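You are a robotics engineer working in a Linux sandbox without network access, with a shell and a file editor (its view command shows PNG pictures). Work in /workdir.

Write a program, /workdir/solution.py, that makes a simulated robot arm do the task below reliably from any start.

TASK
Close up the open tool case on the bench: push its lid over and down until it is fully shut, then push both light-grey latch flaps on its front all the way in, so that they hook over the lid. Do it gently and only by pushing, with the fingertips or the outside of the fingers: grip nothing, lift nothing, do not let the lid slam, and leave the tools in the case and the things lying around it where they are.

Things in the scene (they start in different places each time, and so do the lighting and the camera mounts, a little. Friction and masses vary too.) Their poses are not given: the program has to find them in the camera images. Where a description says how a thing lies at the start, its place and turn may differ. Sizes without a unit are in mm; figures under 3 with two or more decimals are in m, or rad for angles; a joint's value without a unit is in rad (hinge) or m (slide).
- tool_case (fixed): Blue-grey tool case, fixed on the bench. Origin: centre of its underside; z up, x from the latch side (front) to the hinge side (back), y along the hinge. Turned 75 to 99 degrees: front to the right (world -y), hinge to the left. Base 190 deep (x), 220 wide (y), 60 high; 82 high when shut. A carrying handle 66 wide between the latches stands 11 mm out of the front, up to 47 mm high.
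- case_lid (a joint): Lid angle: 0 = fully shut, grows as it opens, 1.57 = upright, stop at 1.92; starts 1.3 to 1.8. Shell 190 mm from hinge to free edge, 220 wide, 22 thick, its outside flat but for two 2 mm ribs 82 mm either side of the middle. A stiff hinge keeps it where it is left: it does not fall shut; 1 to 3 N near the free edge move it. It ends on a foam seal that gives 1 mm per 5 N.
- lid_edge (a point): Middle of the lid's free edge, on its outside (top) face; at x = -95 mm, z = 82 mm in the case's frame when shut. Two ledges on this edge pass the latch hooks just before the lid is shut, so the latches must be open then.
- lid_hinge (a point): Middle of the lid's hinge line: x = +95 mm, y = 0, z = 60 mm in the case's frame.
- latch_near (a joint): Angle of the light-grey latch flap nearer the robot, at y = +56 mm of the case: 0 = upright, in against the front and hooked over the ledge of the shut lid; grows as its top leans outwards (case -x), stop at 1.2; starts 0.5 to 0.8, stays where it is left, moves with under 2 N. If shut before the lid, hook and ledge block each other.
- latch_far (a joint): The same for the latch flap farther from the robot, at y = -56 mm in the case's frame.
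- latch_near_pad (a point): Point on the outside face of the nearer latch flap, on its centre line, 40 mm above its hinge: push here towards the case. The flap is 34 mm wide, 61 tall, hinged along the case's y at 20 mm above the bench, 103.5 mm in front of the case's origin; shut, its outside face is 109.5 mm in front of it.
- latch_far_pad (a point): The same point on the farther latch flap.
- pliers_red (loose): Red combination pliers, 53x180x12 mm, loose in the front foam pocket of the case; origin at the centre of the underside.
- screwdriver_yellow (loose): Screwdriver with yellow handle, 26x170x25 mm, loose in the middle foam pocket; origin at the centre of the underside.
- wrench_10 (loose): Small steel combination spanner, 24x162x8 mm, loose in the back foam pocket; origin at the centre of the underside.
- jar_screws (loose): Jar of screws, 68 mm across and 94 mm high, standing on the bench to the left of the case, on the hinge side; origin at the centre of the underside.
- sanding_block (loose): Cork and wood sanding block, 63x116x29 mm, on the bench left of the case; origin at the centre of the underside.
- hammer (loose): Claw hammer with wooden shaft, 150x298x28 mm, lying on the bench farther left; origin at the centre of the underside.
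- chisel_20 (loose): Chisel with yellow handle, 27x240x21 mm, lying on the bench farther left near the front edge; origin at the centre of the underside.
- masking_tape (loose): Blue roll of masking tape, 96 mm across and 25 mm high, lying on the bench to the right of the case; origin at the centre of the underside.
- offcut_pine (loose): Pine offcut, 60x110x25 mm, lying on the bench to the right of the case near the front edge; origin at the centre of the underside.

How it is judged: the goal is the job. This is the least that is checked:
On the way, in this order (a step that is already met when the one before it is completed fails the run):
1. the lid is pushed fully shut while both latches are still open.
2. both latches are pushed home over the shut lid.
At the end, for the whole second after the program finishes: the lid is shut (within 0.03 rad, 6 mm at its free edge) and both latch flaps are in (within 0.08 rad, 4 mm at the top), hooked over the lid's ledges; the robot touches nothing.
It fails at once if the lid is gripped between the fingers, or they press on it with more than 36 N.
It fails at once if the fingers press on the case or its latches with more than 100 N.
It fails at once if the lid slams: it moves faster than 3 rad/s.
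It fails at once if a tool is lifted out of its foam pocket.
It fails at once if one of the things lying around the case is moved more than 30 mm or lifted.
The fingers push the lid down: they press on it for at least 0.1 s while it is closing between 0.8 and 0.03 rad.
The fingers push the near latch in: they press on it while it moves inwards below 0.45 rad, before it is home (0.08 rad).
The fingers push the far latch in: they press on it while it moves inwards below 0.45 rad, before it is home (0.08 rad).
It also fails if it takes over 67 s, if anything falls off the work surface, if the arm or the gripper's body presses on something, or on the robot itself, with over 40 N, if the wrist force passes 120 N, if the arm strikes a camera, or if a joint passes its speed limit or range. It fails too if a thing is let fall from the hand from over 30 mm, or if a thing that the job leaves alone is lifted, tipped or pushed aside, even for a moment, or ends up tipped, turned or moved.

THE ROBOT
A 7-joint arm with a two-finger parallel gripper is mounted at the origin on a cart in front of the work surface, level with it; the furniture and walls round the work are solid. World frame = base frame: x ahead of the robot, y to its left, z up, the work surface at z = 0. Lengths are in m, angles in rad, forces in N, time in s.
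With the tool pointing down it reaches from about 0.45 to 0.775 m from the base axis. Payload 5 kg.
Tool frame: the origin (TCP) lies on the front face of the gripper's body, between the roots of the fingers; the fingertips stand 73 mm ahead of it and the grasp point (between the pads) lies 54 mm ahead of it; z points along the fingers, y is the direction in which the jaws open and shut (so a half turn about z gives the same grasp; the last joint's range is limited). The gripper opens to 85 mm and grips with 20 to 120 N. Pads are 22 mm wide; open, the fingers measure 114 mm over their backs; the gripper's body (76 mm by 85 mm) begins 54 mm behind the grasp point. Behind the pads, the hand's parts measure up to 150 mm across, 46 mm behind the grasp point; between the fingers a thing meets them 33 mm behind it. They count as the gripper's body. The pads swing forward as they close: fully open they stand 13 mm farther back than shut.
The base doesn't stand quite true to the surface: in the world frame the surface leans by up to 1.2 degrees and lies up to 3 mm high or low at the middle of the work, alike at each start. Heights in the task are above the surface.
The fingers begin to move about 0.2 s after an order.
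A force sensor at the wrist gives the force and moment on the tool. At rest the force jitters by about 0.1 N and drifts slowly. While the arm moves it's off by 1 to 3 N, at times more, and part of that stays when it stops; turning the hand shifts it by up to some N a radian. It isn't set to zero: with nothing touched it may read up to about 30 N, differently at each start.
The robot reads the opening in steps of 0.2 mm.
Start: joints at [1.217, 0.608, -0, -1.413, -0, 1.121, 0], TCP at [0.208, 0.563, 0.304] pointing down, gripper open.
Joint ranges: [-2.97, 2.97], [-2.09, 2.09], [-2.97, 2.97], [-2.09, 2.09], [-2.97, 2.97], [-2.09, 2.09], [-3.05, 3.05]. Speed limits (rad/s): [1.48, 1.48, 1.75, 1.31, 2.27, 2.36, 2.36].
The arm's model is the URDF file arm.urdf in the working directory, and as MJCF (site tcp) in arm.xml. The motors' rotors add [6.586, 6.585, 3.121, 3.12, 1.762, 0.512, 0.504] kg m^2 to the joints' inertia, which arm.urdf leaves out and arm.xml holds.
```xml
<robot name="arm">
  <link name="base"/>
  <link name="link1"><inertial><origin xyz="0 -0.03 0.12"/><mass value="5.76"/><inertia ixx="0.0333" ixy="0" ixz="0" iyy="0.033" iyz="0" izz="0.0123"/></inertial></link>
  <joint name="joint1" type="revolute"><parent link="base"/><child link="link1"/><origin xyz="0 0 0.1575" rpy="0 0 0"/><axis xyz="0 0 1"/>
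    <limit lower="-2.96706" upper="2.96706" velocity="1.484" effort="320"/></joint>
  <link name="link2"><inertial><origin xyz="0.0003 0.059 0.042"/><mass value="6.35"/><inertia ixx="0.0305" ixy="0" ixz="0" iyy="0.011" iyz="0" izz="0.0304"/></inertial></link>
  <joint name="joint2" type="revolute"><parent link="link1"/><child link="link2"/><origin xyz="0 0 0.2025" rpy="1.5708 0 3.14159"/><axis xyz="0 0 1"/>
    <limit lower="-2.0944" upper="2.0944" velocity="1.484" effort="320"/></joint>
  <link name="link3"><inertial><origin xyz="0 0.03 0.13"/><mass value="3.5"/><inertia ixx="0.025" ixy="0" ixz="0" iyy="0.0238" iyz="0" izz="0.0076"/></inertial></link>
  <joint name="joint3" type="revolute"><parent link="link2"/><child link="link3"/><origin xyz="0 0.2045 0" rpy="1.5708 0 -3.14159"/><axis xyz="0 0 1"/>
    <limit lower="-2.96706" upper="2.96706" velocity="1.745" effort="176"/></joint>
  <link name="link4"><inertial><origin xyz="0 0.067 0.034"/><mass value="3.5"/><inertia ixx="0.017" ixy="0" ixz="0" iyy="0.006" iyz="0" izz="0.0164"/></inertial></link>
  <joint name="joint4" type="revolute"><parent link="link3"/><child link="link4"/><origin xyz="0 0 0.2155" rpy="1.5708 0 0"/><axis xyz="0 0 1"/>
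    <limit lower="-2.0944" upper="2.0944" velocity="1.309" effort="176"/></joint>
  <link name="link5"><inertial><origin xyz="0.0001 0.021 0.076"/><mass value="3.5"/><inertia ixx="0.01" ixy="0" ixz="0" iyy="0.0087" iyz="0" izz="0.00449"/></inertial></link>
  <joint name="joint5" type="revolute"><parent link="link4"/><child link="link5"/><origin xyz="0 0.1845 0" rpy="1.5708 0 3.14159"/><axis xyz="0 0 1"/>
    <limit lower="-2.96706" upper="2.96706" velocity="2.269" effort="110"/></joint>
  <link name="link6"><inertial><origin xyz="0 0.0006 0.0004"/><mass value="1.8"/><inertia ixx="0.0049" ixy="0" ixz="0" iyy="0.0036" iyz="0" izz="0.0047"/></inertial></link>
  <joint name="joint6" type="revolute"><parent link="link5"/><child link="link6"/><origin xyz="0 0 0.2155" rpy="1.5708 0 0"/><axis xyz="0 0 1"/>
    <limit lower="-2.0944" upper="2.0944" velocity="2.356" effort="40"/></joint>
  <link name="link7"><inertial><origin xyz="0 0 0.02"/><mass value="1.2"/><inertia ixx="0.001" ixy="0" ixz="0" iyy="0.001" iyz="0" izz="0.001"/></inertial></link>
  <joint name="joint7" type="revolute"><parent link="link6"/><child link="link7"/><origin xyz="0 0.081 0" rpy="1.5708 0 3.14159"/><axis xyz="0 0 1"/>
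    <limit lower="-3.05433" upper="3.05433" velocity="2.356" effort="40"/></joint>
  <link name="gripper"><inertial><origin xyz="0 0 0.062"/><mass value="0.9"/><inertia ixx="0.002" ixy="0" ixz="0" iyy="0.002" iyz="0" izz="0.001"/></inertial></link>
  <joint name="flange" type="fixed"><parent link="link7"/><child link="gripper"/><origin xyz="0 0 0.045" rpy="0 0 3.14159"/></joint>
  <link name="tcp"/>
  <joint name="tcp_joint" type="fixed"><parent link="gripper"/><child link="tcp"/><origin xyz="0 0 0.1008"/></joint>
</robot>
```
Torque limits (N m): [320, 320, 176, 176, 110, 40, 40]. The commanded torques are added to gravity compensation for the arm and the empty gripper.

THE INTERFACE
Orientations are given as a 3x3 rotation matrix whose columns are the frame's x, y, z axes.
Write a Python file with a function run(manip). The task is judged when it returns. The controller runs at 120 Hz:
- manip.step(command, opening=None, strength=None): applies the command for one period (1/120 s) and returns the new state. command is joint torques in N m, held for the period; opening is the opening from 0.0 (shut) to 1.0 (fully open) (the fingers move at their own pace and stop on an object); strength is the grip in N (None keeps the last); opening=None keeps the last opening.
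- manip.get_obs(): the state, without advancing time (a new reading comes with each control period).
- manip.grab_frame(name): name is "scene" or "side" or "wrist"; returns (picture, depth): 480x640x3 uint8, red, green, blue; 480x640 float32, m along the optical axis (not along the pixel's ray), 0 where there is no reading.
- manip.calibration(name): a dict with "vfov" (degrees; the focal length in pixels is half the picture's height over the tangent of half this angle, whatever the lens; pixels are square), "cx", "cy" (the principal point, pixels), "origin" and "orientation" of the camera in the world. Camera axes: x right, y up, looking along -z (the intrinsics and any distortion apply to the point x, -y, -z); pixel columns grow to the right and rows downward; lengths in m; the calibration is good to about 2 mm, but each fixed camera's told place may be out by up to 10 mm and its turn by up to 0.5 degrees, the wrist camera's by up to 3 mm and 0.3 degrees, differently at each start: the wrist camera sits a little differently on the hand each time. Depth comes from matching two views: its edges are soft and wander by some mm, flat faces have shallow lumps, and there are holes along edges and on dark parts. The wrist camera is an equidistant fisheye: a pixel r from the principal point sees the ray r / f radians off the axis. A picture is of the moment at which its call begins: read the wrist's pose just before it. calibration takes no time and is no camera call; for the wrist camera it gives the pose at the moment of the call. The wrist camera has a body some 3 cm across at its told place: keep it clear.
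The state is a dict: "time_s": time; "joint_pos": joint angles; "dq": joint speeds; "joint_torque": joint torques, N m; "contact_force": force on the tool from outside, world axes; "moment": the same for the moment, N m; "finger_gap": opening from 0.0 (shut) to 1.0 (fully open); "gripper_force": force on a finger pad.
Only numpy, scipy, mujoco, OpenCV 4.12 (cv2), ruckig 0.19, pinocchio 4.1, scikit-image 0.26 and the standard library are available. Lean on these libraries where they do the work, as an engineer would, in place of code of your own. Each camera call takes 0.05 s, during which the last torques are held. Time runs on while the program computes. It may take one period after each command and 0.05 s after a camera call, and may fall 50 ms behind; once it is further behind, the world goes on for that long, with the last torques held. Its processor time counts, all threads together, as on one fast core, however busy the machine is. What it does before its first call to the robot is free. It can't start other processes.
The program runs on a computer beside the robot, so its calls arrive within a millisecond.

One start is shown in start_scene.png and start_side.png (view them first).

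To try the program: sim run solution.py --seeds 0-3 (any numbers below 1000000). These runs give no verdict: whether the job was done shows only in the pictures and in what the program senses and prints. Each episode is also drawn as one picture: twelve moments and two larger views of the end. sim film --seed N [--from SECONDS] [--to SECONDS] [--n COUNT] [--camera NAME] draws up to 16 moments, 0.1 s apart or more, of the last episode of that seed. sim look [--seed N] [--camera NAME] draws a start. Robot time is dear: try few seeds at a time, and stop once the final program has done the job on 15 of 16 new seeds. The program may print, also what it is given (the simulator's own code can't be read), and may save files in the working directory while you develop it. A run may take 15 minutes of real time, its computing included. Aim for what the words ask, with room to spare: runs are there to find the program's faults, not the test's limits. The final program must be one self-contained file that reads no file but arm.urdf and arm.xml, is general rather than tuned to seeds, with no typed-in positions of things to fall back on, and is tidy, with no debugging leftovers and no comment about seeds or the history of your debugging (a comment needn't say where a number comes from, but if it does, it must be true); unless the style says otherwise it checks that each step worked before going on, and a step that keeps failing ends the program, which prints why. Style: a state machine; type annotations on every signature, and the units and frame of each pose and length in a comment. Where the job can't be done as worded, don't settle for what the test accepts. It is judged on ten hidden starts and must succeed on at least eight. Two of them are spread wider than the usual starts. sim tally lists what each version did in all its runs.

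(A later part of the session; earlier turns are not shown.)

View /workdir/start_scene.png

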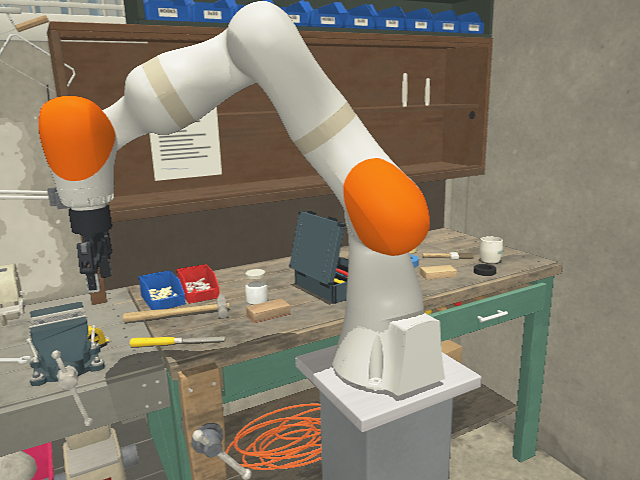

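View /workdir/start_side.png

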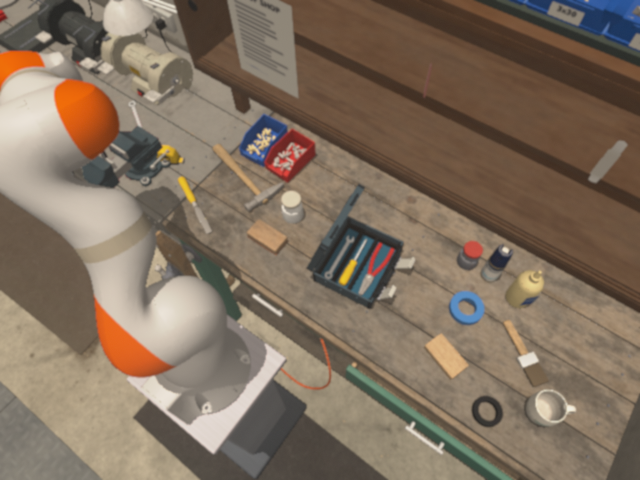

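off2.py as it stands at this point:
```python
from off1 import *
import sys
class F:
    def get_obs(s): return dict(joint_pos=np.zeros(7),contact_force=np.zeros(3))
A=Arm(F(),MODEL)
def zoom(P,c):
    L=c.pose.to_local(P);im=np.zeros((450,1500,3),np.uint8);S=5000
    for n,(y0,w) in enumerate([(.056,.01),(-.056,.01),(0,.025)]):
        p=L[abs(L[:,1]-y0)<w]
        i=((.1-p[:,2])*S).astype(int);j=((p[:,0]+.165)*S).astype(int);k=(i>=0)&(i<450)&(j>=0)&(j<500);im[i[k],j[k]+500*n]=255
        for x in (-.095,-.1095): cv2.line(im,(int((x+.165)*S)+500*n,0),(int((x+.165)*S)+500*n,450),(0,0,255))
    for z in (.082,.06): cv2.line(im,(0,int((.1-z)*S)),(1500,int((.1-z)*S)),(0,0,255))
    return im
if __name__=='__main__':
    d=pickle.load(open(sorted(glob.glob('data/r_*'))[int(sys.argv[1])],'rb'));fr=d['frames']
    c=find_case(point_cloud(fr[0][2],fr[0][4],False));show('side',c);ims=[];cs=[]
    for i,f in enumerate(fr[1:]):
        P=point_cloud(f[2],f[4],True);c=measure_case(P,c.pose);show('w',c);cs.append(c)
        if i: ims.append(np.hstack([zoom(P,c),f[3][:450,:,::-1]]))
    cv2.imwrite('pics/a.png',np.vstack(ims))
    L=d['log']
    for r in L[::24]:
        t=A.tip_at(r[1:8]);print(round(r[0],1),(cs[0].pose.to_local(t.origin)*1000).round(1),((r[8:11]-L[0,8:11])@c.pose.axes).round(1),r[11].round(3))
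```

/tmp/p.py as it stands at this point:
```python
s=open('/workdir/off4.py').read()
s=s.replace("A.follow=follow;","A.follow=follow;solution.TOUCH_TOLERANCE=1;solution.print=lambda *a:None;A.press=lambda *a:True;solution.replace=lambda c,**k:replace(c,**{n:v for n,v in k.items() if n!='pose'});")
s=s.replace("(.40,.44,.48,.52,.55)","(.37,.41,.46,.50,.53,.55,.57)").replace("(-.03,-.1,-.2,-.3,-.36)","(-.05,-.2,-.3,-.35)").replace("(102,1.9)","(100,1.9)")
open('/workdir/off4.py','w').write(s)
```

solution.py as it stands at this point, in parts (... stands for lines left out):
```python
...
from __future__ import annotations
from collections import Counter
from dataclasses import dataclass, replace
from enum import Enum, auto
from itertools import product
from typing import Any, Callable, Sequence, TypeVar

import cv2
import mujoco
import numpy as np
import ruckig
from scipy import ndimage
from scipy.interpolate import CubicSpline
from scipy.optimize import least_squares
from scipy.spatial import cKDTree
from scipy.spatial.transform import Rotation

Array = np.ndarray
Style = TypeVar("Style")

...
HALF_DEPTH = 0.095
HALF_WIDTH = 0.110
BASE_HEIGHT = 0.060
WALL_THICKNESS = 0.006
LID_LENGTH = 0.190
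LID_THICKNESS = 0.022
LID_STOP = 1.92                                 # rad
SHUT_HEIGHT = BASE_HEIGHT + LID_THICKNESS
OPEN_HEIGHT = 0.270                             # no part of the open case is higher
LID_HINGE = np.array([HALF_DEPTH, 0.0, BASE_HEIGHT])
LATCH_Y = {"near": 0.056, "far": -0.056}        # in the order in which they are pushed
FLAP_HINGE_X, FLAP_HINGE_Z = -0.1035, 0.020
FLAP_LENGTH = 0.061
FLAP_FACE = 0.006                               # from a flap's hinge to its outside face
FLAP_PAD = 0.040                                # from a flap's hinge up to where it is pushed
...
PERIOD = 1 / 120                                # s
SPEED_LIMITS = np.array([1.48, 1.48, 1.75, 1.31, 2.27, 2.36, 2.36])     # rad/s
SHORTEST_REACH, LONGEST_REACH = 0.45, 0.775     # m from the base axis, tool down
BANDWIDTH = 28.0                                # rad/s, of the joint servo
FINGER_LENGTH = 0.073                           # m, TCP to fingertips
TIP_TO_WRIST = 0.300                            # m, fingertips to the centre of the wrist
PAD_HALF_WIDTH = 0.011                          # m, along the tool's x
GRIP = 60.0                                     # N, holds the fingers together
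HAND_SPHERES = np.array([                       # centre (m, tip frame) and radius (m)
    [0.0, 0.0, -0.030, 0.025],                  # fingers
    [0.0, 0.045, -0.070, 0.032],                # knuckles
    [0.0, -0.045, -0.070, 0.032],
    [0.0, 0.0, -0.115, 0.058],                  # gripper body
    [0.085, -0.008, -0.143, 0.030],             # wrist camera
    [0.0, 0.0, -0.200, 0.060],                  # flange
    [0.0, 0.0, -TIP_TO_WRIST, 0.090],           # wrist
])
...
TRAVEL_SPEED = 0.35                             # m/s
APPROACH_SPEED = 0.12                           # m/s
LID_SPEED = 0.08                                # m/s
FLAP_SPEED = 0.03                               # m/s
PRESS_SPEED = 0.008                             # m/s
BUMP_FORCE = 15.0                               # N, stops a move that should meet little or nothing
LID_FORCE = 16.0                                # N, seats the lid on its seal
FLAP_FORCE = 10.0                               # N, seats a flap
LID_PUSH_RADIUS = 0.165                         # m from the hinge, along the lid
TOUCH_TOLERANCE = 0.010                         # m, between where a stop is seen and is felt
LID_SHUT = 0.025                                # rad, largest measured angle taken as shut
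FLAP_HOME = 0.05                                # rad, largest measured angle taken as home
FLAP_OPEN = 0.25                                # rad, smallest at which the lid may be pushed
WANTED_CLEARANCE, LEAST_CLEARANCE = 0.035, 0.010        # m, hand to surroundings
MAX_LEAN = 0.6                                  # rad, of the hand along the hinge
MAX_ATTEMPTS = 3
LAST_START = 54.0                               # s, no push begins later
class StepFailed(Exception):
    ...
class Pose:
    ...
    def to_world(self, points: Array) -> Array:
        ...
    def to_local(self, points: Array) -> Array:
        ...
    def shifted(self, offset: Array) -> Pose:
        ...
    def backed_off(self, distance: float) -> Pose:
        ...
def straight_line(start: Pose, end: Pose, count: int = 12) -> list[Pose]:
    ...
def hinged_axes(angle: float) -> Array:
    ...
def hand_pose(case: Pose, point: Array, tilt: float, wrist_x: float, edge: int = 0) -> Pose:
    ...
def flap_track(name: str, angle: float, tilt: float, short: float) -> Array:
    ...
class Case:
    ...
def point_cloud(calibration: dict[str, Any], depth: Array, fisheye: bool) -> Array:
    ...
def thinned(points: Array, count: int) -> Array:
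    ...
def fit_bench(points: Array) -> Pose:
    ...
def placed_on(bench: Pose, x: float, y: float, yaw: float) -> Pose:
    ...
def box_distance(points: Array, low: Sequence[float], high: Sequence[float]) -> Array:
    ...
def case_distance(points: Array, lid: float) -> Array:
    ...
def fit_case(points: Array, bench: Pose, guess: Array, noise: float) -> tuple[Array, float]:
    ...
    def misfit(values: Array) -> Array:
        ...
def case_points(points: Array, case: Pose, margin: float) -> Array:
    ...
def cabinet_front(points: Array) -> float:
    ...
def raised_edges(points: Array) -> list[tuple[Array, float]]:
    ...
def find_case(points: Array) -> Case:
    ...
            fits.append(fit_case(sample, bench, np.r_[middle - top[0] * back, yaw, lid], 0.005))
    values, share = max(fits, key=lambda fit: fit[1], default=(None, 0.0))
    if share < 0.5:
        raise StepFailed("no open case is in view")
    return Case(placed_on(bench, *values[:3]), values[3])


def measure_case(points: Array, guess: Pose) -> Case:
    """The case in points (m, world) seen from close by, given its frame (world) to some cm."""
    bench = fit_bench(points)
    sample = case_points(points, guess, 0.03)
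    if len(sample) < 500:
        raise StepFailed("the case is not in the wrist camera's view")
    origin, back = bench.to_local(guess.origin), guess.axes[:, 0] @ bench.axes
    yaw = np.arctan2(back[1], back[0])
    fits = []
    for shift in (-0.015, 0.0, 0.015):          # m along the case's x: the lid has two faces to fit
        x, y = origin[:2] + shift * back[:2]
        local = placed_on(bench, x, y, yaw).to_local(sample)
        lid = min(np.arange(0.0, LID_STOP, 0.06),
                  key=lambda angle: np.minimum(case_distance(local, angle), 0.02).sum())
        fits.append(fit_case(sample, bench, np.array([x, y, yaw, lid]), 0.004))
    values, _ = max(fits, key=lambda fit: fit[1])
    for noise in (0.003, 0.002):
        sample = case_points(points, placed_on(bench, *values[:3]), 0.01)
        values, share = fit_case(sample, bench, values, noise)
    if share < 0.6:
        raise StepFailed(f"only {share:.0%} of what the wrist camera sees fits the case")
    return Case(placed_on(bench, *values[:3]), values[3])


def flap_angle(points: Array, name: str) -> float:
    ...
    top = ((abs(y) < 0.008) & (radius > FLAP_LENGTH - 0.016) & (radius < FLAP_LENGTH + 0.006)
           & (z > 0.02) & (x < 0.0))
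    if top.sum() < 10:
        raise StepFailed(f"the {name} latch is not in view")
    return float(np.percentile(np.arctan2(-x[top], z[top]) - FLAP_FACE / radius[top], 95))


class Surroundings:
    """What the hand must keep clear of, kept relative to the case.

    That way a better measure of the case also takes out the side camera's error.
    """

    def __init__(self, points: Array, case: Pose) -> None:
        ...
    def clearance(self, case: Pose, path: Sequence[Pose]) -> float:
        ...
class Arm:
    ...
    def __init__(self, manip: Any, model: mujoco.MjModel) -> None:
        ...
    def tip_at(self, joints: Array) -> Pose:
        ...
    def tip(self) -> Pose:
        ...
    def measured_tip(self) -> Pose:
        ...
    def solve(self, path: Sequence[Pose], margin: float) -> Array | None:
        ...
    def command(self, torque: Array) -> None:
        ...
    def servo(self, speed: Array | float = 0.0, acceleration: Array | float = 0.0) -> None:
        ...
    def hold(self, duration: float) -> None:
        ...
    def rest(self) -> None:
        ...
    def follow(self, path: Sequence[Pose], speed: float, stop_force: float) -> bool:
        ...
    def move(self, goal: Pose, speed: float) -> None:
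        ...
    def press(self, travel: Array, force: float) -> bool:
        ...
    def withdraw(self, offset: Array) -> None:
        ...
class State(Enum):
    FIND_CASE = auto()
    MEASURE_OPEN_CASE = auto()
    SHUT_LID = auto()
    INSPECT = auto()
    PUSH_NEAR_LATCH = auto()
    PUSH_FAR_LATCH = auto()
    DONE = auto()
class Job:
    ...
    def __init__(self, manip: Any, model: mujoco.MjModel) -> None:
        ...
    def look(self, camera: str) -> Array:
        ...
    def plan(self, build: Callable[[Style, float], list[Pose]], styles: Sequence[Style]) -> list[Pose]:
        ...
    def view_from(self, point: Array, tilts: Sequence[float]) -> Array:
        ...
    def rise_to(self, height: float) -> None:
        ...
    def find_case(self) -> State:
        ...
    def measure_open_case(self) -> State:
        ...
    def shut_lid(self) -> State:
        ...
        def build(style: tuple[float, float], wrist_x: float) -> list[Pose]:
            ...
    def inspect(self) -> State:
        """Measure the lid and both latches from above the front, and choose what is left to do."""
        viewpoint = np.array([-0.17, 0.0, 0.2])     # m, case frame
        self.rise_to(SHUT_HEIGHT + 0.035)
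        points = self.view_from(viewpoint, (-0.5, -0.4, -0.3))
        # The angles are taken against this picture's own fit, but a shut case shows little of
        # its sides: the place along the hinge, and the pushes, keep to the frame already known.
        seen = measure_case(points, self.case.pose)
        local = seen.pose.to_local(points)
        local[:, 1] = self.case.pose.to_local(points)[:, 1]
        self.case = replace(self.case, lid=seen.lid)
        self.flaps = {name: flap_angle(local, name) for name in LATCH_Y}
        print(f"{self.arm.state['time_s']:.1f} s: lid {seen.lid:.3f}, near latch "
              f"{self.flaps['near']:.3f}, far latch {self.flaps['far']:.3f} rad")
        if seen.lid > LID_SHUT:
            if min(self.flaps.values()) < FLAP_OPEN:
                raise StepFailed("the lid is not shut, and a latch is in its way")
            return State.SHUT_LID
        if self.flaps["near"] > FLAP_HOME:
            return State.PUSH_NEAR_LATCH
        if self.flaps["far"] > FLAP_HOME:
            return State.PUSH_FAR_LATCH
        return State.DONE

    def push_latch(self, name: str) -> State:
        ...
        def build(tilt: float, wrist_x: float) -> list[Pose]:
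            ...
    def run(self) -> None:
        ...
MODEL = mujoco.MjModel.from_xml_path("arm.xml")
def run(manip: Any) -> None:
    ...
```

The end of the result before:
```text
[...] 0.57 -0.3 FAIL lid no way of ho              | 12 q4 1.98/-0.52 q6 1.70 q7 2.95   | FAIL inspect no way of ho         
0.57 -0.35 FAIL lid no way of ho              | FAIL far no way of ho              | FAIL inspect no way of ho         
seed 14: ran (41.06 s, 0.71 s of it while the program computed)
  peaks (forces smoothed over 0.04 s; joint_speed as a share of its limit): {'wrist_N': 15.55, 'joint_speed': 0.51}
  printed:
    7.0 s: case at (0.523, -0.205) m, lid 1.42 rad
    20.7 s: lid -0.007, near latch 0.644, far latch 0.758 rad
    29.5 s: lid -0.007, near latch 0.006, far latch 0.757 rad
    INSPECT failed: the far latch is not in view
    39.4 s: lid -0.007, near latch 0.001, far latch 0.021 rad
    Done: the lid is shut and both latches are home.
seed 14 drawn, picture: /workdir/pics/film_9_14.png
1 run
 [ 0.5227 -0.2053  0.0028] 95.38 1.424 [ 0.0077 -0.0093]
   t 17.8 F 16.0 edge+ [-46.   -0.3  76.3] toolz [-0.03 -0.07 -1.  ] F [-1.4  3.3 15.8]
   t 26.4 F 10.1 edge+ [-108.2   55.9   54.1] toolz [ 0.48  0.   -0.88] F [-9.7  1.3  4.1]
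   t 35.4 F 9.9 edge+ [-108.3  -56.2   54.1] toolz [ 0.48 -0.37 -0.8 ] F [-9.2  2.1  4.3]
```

```bash
cd /workdir; python off2.py -1 | head -7; cat > off6.py <<'E'
from off2 import *
for f in sorted(glob.glob('data/r_*')):
    fr=pickle.load(open(f,'rb'))['frames']
    c0=find_case(point_cloud(fr[0][2],fr[0][4],False));c0=measure_case(point_cloud(fr[1][2],fr[1][4],True),c0.pose);out=[]
    for x in fr[2:]:
        P=point_cloud(x[2],x[4],True);c=measure_case(P,c0.pose);L=c.pose.to_local(P);L[:,1]=c0.pose.to_local(P)[:,1]
        for n in LATCH_Y:
            X,Y,Z=(L-[FLAP_HINGE_X,LATCH_Y[n],FLAP_HINGE_Z]).T;r=np.hypot(X,Z)
            k=((abs(Y)<.008)&(r>.045)&(r<.067)&(Z>.02)&(X<0)).sum()
            try: a=flap_angle(L,n)
            except StepFailed: a=np.nan
            out.append(f'{a:.3f}({k})')
        out.append('|')
    print(*out)
E
python off6.py
cat > /tmp/d.py <<'E'
exec(open('/workdir/off4.py').read().split("for x in")[0])
for x,y in((.53,-.3),(.55,-.2),(.55,-.05)):
  pose=placed_on(Pose(np.zeros(3),np.eye(3)),x,y,np.radians(100));S=Surroundings(P,pose);A=Arm(F(),MODEL);A.target=np.array([-.7,.7,0,-1.2,.3,1.5,-2.3])
  for tilt in(-.5,-.3):
    for wx in (.45,.48,.51):
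        p=[hand_pose(pose,q,tilt,wx,1) for q in flap_track('far',.8,tilt,.008)][:1];p=[p[0].shifted(np.array([0,0,.08]))]+p
        cen=np.vstack([q.to_world(HAND_SPHERES[:,:3]) for q in p]);r=np.tile(HAND_SPHERES[:,3],2)
        cl=S.clutter.query(pose.to_local(cen))[0]-r;w=np.hypot(np.maximum(x+S.wall_ahead-cen[:,0],0),np.maximum(.27-cen[:,2],0))-r
        q=A.solve(p,-.3);print(x,y,tilt,wx,'clut',cl.min().round(3),cl.argmin(),'wall',w.min().round(3),w.argmin(),None if q is None else q[0].round(2))
E
PYTHONPATH=. python /tmp/d.py
```

View /workdir/pics/a.png

```text
side [ 0.5254 -0.2075 -0.0007] 96.75 1.488 [ 0.0015 -0.0072]
w [ 0.5227 -0.2053  0.0028] 95.38 1.424 [ 0.0077 -0.0093]
w [ 0.5229 -0.2073  0.002 ] 95.73 -0.007 [ 0.0077 -0.0091]
w [ 0.5251 -0.2072  0.002 ] 95.28 -0.007 [ 0.0075 -0.0089]
w [ 0.5256 -0.2073  0.0021] 95.06 -0.007 [ 0.0077 -0.0092]
w [ 0.522  -0.2074  0.002 ] 95.38 -0.007 [ 0.0076 -0.0089]
0.0 [796.3 243.1 218.1] [0. 0. 0.] 1.0
0.704(236) 0.494(221) | 0.021(219) 0.535(248) | 0.005(208) 0.012(217) |
0.518(240) 0.729(280) | -0.003(191) 0.725(274) | 0.011(192) 0.000(198) |
0.642(306) 0.734(241) | 0.013(229) 0.742(229) | 0.009(219) 0.708(229) | -0.014(193) 0.698(246) | -0.002(207) 0.683(258) |
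0.671(288) 0.570(273) | -0.008(179) 0.561(261) | -0.007(178) 0.004(202) |
0.638(302) 0.759(257) | 0.007(239) 0.762(254) | -0.005(219) 0.008(183) | -0.001(221) 0.022(184) |
Traceback (most recent call last):
  File "/tmp/d.py", line 1, in <module>
    exec(open('/workdir/off4.py').read().split("for x in")[0])
    ~~~~^^^^^^^^^^^^^^^^^^^^^^^^^^^^^^^^^^^^^^^^^^^^^^^^^^^^^^
  File "<string>", line 2, in <module>
  File "/workdir/off1.py", line 1, in <module>
    from solution import *
  File "/workdir/solution.py", line 19, in <module>
    import cv2
ModuleNotFoundError: No module named 'cv2'
```

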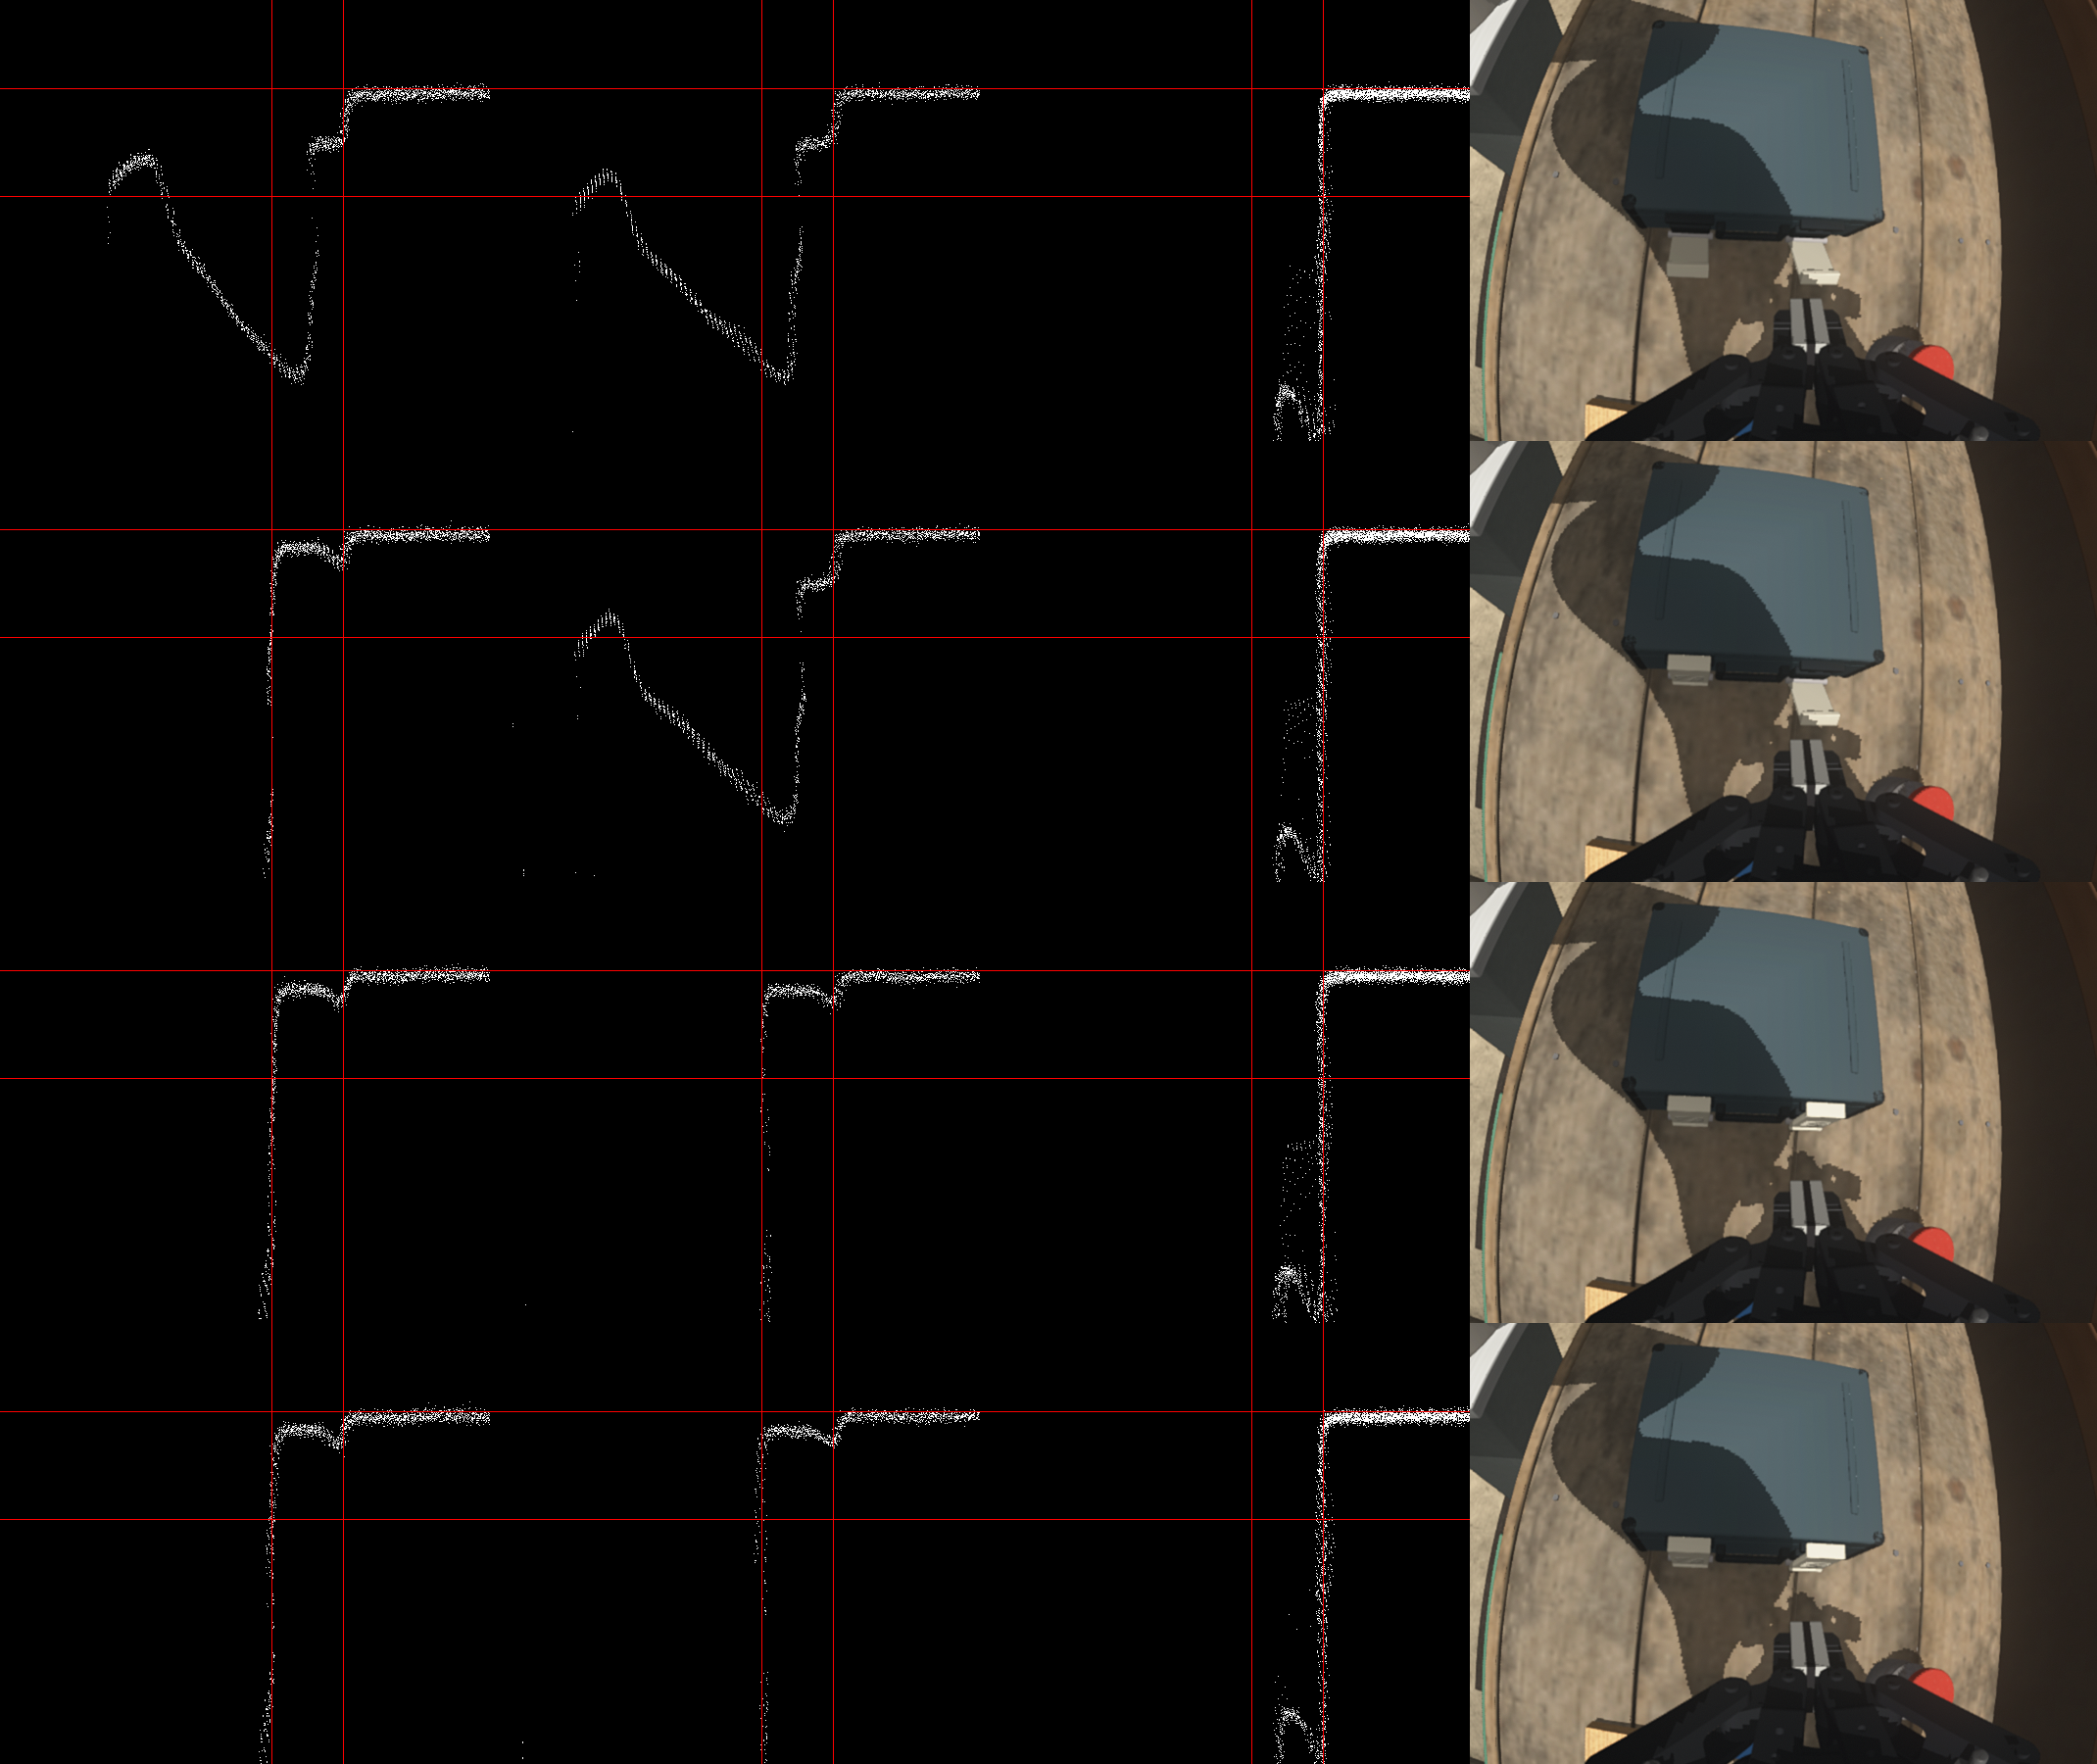

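```bash
cd /workdir; cp /tmp/d.py off7.py; python off7.py; python - <<'E'
from off2 import *
fr=pickle.load(open(sorted(glob.glob('data/r_*'))[-1],'rb'))['frames']
c0=find_case(point_cloud(fr[0][2],fr[0][4],False));c0=measure_case(point_cloud(fr[1][2],fr[1][4],True),c0.pose)
P=point_cloud(fr[4][2],fr[4][4],True)
for dz in np.arange(-.007,-.004,.0003): print(c0.pose.to_local(measure_case(P,c0.pose.shifted(dz*c0.pose.axes[:,2])).pose.origin)*1000)
E
python - <<'E'
s=open('/workdir/solution.py').read()
def rep(a,b,n=1):
    global s
    assert s.count(a)==n,a
    s=s.replace(a,b)
a=s.index("def measure_case");b=s.index("class Surroundings")
s=s[:a]+'''def footprint(case: Pose, bench: Pose) -> Array:
    """x, y (m, bench frame) and yaw of a case frame (world)."""
    origin, back = bench.to_local(case.origin), case.axes[:, 0] @ bench.axes
    return np.array([origin[0], origin[1], np.arctan2(back[1], back[0])])


def lid_angle(sample: Array) -> float:
    """The lid's angle that best fits a sample (m, case frame) of the case's points."""
    def misfit(angle: float) -> float:
        return float(np.minimum(case_distance(sample, angle), 0.02).sum())

    if len(sample) < 500:
        raise StepFailed("the case is not in the wrist camera's view")
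    rough = min(np.arange(0.0, LID_STOP, 0.06), key=misfit)
    return float(minimize_scalar(misfit, bounds=(rough - 0.06, rough + 0.06), options={"xatol": 1e-3}).x)


def measure_case(points: Array, guess: Pose) -> Case:
    """The open case in points (m, world) seen from close by, given its frame (world) to some cm."""
    bench = fit_bench(points)
    sample = case_points(points, guess, 0.03)
    fits = []
    for shift in (-0.015, 0.0, 0.015):          # m along the case's x: the lid has two faces to fit
        start = footprint(guess.shifted(shift * guess.axes[:, 0]), bench)
        lid = lid_angle(placed_on(bench, *start).to_local(sample))
        fits.append(fit_case(sample, bench, np.r_[start, lid], 0.004))
    values, share = max(fits, key=lambda fit: fit[1])
    for noise in (0.003, 0.002):
        sample = case_points(points, placed_on(bench, *values[:3]), 0.01)
        values, share = fit_case(sample, bench, values, noise)
    if share < 0.6:
        raise StepFailed(f"only {share:.0%} of what the wrist camera sees fits the case")
    return Case(placed_on(bench, *values[:3]), values[3])


def flap_angle(points: Array, name: str) -> float:
    """A latch's angle in points (m, case frame): how far its top stands out from the front.

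    The front is taken from the same points, on both sides of the latch, so that an error
    in the case's frame drops out.
    """
    x, y, z = (points - [0.0, LATCH_Y[name], 0.0]).T
    front = (abs(x + HALF_DEPTH) < 0.015) & (z > 0.052) & (z < SHUT_HEIGHT - 0.006)
    sides = [x[front & (abs(y - beside) < 0.010)] for beside in (-0.035, 0.035)]
    if min(map(len, sides)) < 8:
        raise StepFailed(f"the case's front beside the {name} latch is not in view")
    hinge_x = FLAP_HINGE_X + HALF_DEPTH + np.mean([np.median(side) for side in sides])
    out, up = hinge_x - x, z - FLAP_HINGE_Z
    radius = np.hypot(out, up)
    top = ((abs(y) < 0.008) & (radius > FLAP_LENGTH - 0.016) & (radius < FLAP_LENGTH + 0.006)
           & (up > 0.02) & (out > 0.0))
    if top.sum() < 10:
        raise StepFailed(f"the {name} latch is not in view")
    return float(np.percentile(np.arctan2(out[top], up[top]) - FLAP_FACE / radius[top], 95))


def measure_joints(points: Array, case: Pose) -> tuple[float, dict[str, float]]:
    """Angles of the lid and of the latches in points (m, world), given the case's frame (world)."""
    bench = fit_bench(points)
    seen = placed_on(bench, *footprint(case, bench))    # heights count from this picture's bench
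    local = seen.to_local(points)
    lid = lid_angle(seen.to_local(case_points(points, seen, 0.0)))
    return lid, {name: flap_angle(local, name) for name in LATCH_Y}


'''+s[b:]
rep("import least_squares","import least_squares, minimize_scalar")
a=s.index("        points = self.view_from(viewpoint, (-0.5");b=s.index("        print(f",a)
s=s[:a]+'''        lid, self.flaps = measure_joints(self.view_from(viewpoint, (-0.5, -0.4, -0.3)), self.case.pose)
        self.case = replace(self.case, lid=lid)
'''+s[b:]
rep("{seen.lid:.3f}","{lid:.3f}");rep("if seen.lid >","if lid >")
open('/workdir/solution.py','w').write(s)
E
cat > off6.py <<'E'
from off2 import *
rng=np.random.default_rng(0)
for f in sorted(glob.glob('data/r_*'))[-int(sys.argv[1]):]:
    fr=pickle.load(open(f,'rb'))['frames']
    c0=find_case(point_cloud(fr[0][2],fr[0][4],False));c0=measure_case(point_cloud(fr[1][2],fr[1][4],True),c0.pose);out=[]
    for x in fr[2:]:
        P=point_cloud(x[2],x[4],True);r=[]
        for i in range(6):
            g=Pose(c0.pose.origin+(i>0)*rng.uniform(-.005,.005,3),c0.pose.axes@Rotation.from_euler('z',(i>0)*rng.uniform(-.02,.02)).as_matrix())
            l,fl=measure_joints(P,g);r.append([l,*fl.values()])
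        L=c0.pose.to_local(P);X,Y,Z=L.T;n=min(((abs(X+.095)<.015)&(Z>.052)&(Z<.076)&(abs(Y-y)<.01)).sum() for y in(-.091,-.021,.021,.091))
        print(np.array(r[0]).round(3),np.ptp(r,axis=0).round(3),n)
    print()
E
python off6.py 9
```

```text
0.53 -0.3 -0.5 0.45 clut 0.007 8 wall 0.038 3 [-0.9   1.41  0.   -0.4   0.73  1.59 -2.89]
0.53 -0.3 -0.5 0.48 clut 0.007 8 wall 0.038 3 [-0.9   1.41  0.   -0.4   0.73  1.59 -2.89]
0.53 -0.3 -0.5 0.51 clut 0.001 8 wall 0.03 3 [-0.88  1.45  0.   -0.28  0.67  1.65 -2.79]
0.53 -0.3 -0.3 0.45 clut 0.014 8 wall 0.039 1 [-0.89  1.17  0.   -0.82  0.71  1.23 -3.  ]
0.53 -0.3 -0.3 0.48 clut 0.011 8 wall 0.035 3 [-0.88  1.18  0.   -0.79  0.67  1.25 -2.95]
0.53 -0.3 -0.3 0.51 clut 0.003 8 wall 0.023 3 [-0.84  1.21  0.   -0.69  0.54  1.33 -2.81]
0.55 -0.2 -0.5 0.45 clut 0.02 8 wall 0.023 5 [-0.8   1.17  0.   -0.88  0.77  1.34 -2.99]
0.55 -0.2 -0.5 0.48 clut 0.02 8 wall 0.023 5 [-0.8   1.17  0.   -0.88  0.77  1.34 -2.99]
0.55 -0.2 -0.5 0.51 clut 0.02 8 wall 0.023 5 [-0.8   1.17  0.   -0.88  0.77  1.34 -2.99]
0.55 -0.2 -0.3 0.45 clut 0.03 8 wall 0.024 3 [-0.77  1.02  0.   -1.14  0.78  1.05 -3.04]
0.55 -0.2 -0.3 0.48 clut 0.03 8 wall 0.024 3 [-0.77  1.02  0.   -1.14  0.78  1.05 -3.04]
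0.55 -0.2 -0.3 0.51 clut 0.027 8 wall 0.016 3 [-0.75  1.03  0.   -1.08  0.68  1.08 -2.92]
0.55 -0.05 -0.5 0.45 clut 0.034 1 wall 0.023 5 [-0.63  0.96  0.   -1.34  0.9   1.07 -3.08]
0.55 -0.05 -0.5 0.48 clut 0.034 1 wall 0.023 5 [-0.63  0.96  0.   -1.34  0.9   1.07 -3.08]
0.55 -0.05 -0.5 0.51 clut 0.034 1 wall 0.023 5 [-0.63  0.96  0.   -1.34  0.9   1.07 -3.08]
0.55 -0.05 -0.3 0.45 clut 0.044 1 wall 0.024 3 [-0.59  0.84  0.   -1.51  0.94  0.81 -3.11]
0.55 -0.05 -0.3 0.48 clut 0.044 1 wall 0.024 3 [-0.59  0.84  0.   -1.51  0.94  0.81 -3.11]
0.55 -0.05 -0.3 0.51 clut 0.04 1 wall 0.016 3 [-0.57  0.85  0.   -1.46  0.81  0.84 -2.96]
[-1.9197  0.7665 -0.7242]
[-1.9567 -2.7424 -0.7244]
[-1.9458 -0.6129 -0.7243]
[-2.3331 -0.115  -0.7242]
[-2.0985 -0.1133 -0.7243]
[-1.9042 -2.6349 -0.7244]
[-2.164  -0.1319 -0.7243]
[-1.8404 -1.5273 -0.7243]
[-1.7653  2.6716 -0.7241]
[-2.276  -1.7998 -0.7243]
[-2.0487 -1.5889 -0.7243]
[-0.004  0.708  0.488] [0.001 0.019 0.005] 92
[-0.004  0.019  0.528] [0.001 0.003 0.011] 137
[-0.004  0.007  0.009] [0.001 0.007 0.003] 115

[-0.001  0.518  0.725] [0.001 0.003 0.011] 85
[-0.     0.004  0.72 ] [0.001 0.033 0.006] 97
[ 0.     0.013 -0.005] [0.001 0.014 0.006] 80

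[-0.007  0.65   0.737] [0.    0.009 0.012] 87
[-0.008  0.02   0.748] [0.001 0.002 0.007] 115
[-0.007  0.014  0.704] [0.001 0.001 0.019] 93
[-0.008 -0.002  0.698] [0.001 0.005 0.011] 107
[-0.007  0.     0.68 ] [0.001 0.007 0.068] 128

[-0.001  0.672  0.572] [0.001 0.002 0.006] 57
[-0.001 -0.001  0.567] [0.001 0.008 0.024] 58
[-0.001  0.002  0.007] [0.001 0.008 0.009] 69

[-0.007  0.648  0.757] [0.    0.01  0.005] 111
[-0.008  0.014  0.76 ] [0.001 0.014 0.01 ] 114
[-0.007  0.003  0.009] [0.001 0.027 0.003] 123
[-0.007  0.005  0.019] [0.001 0.011 0.015] 120
```

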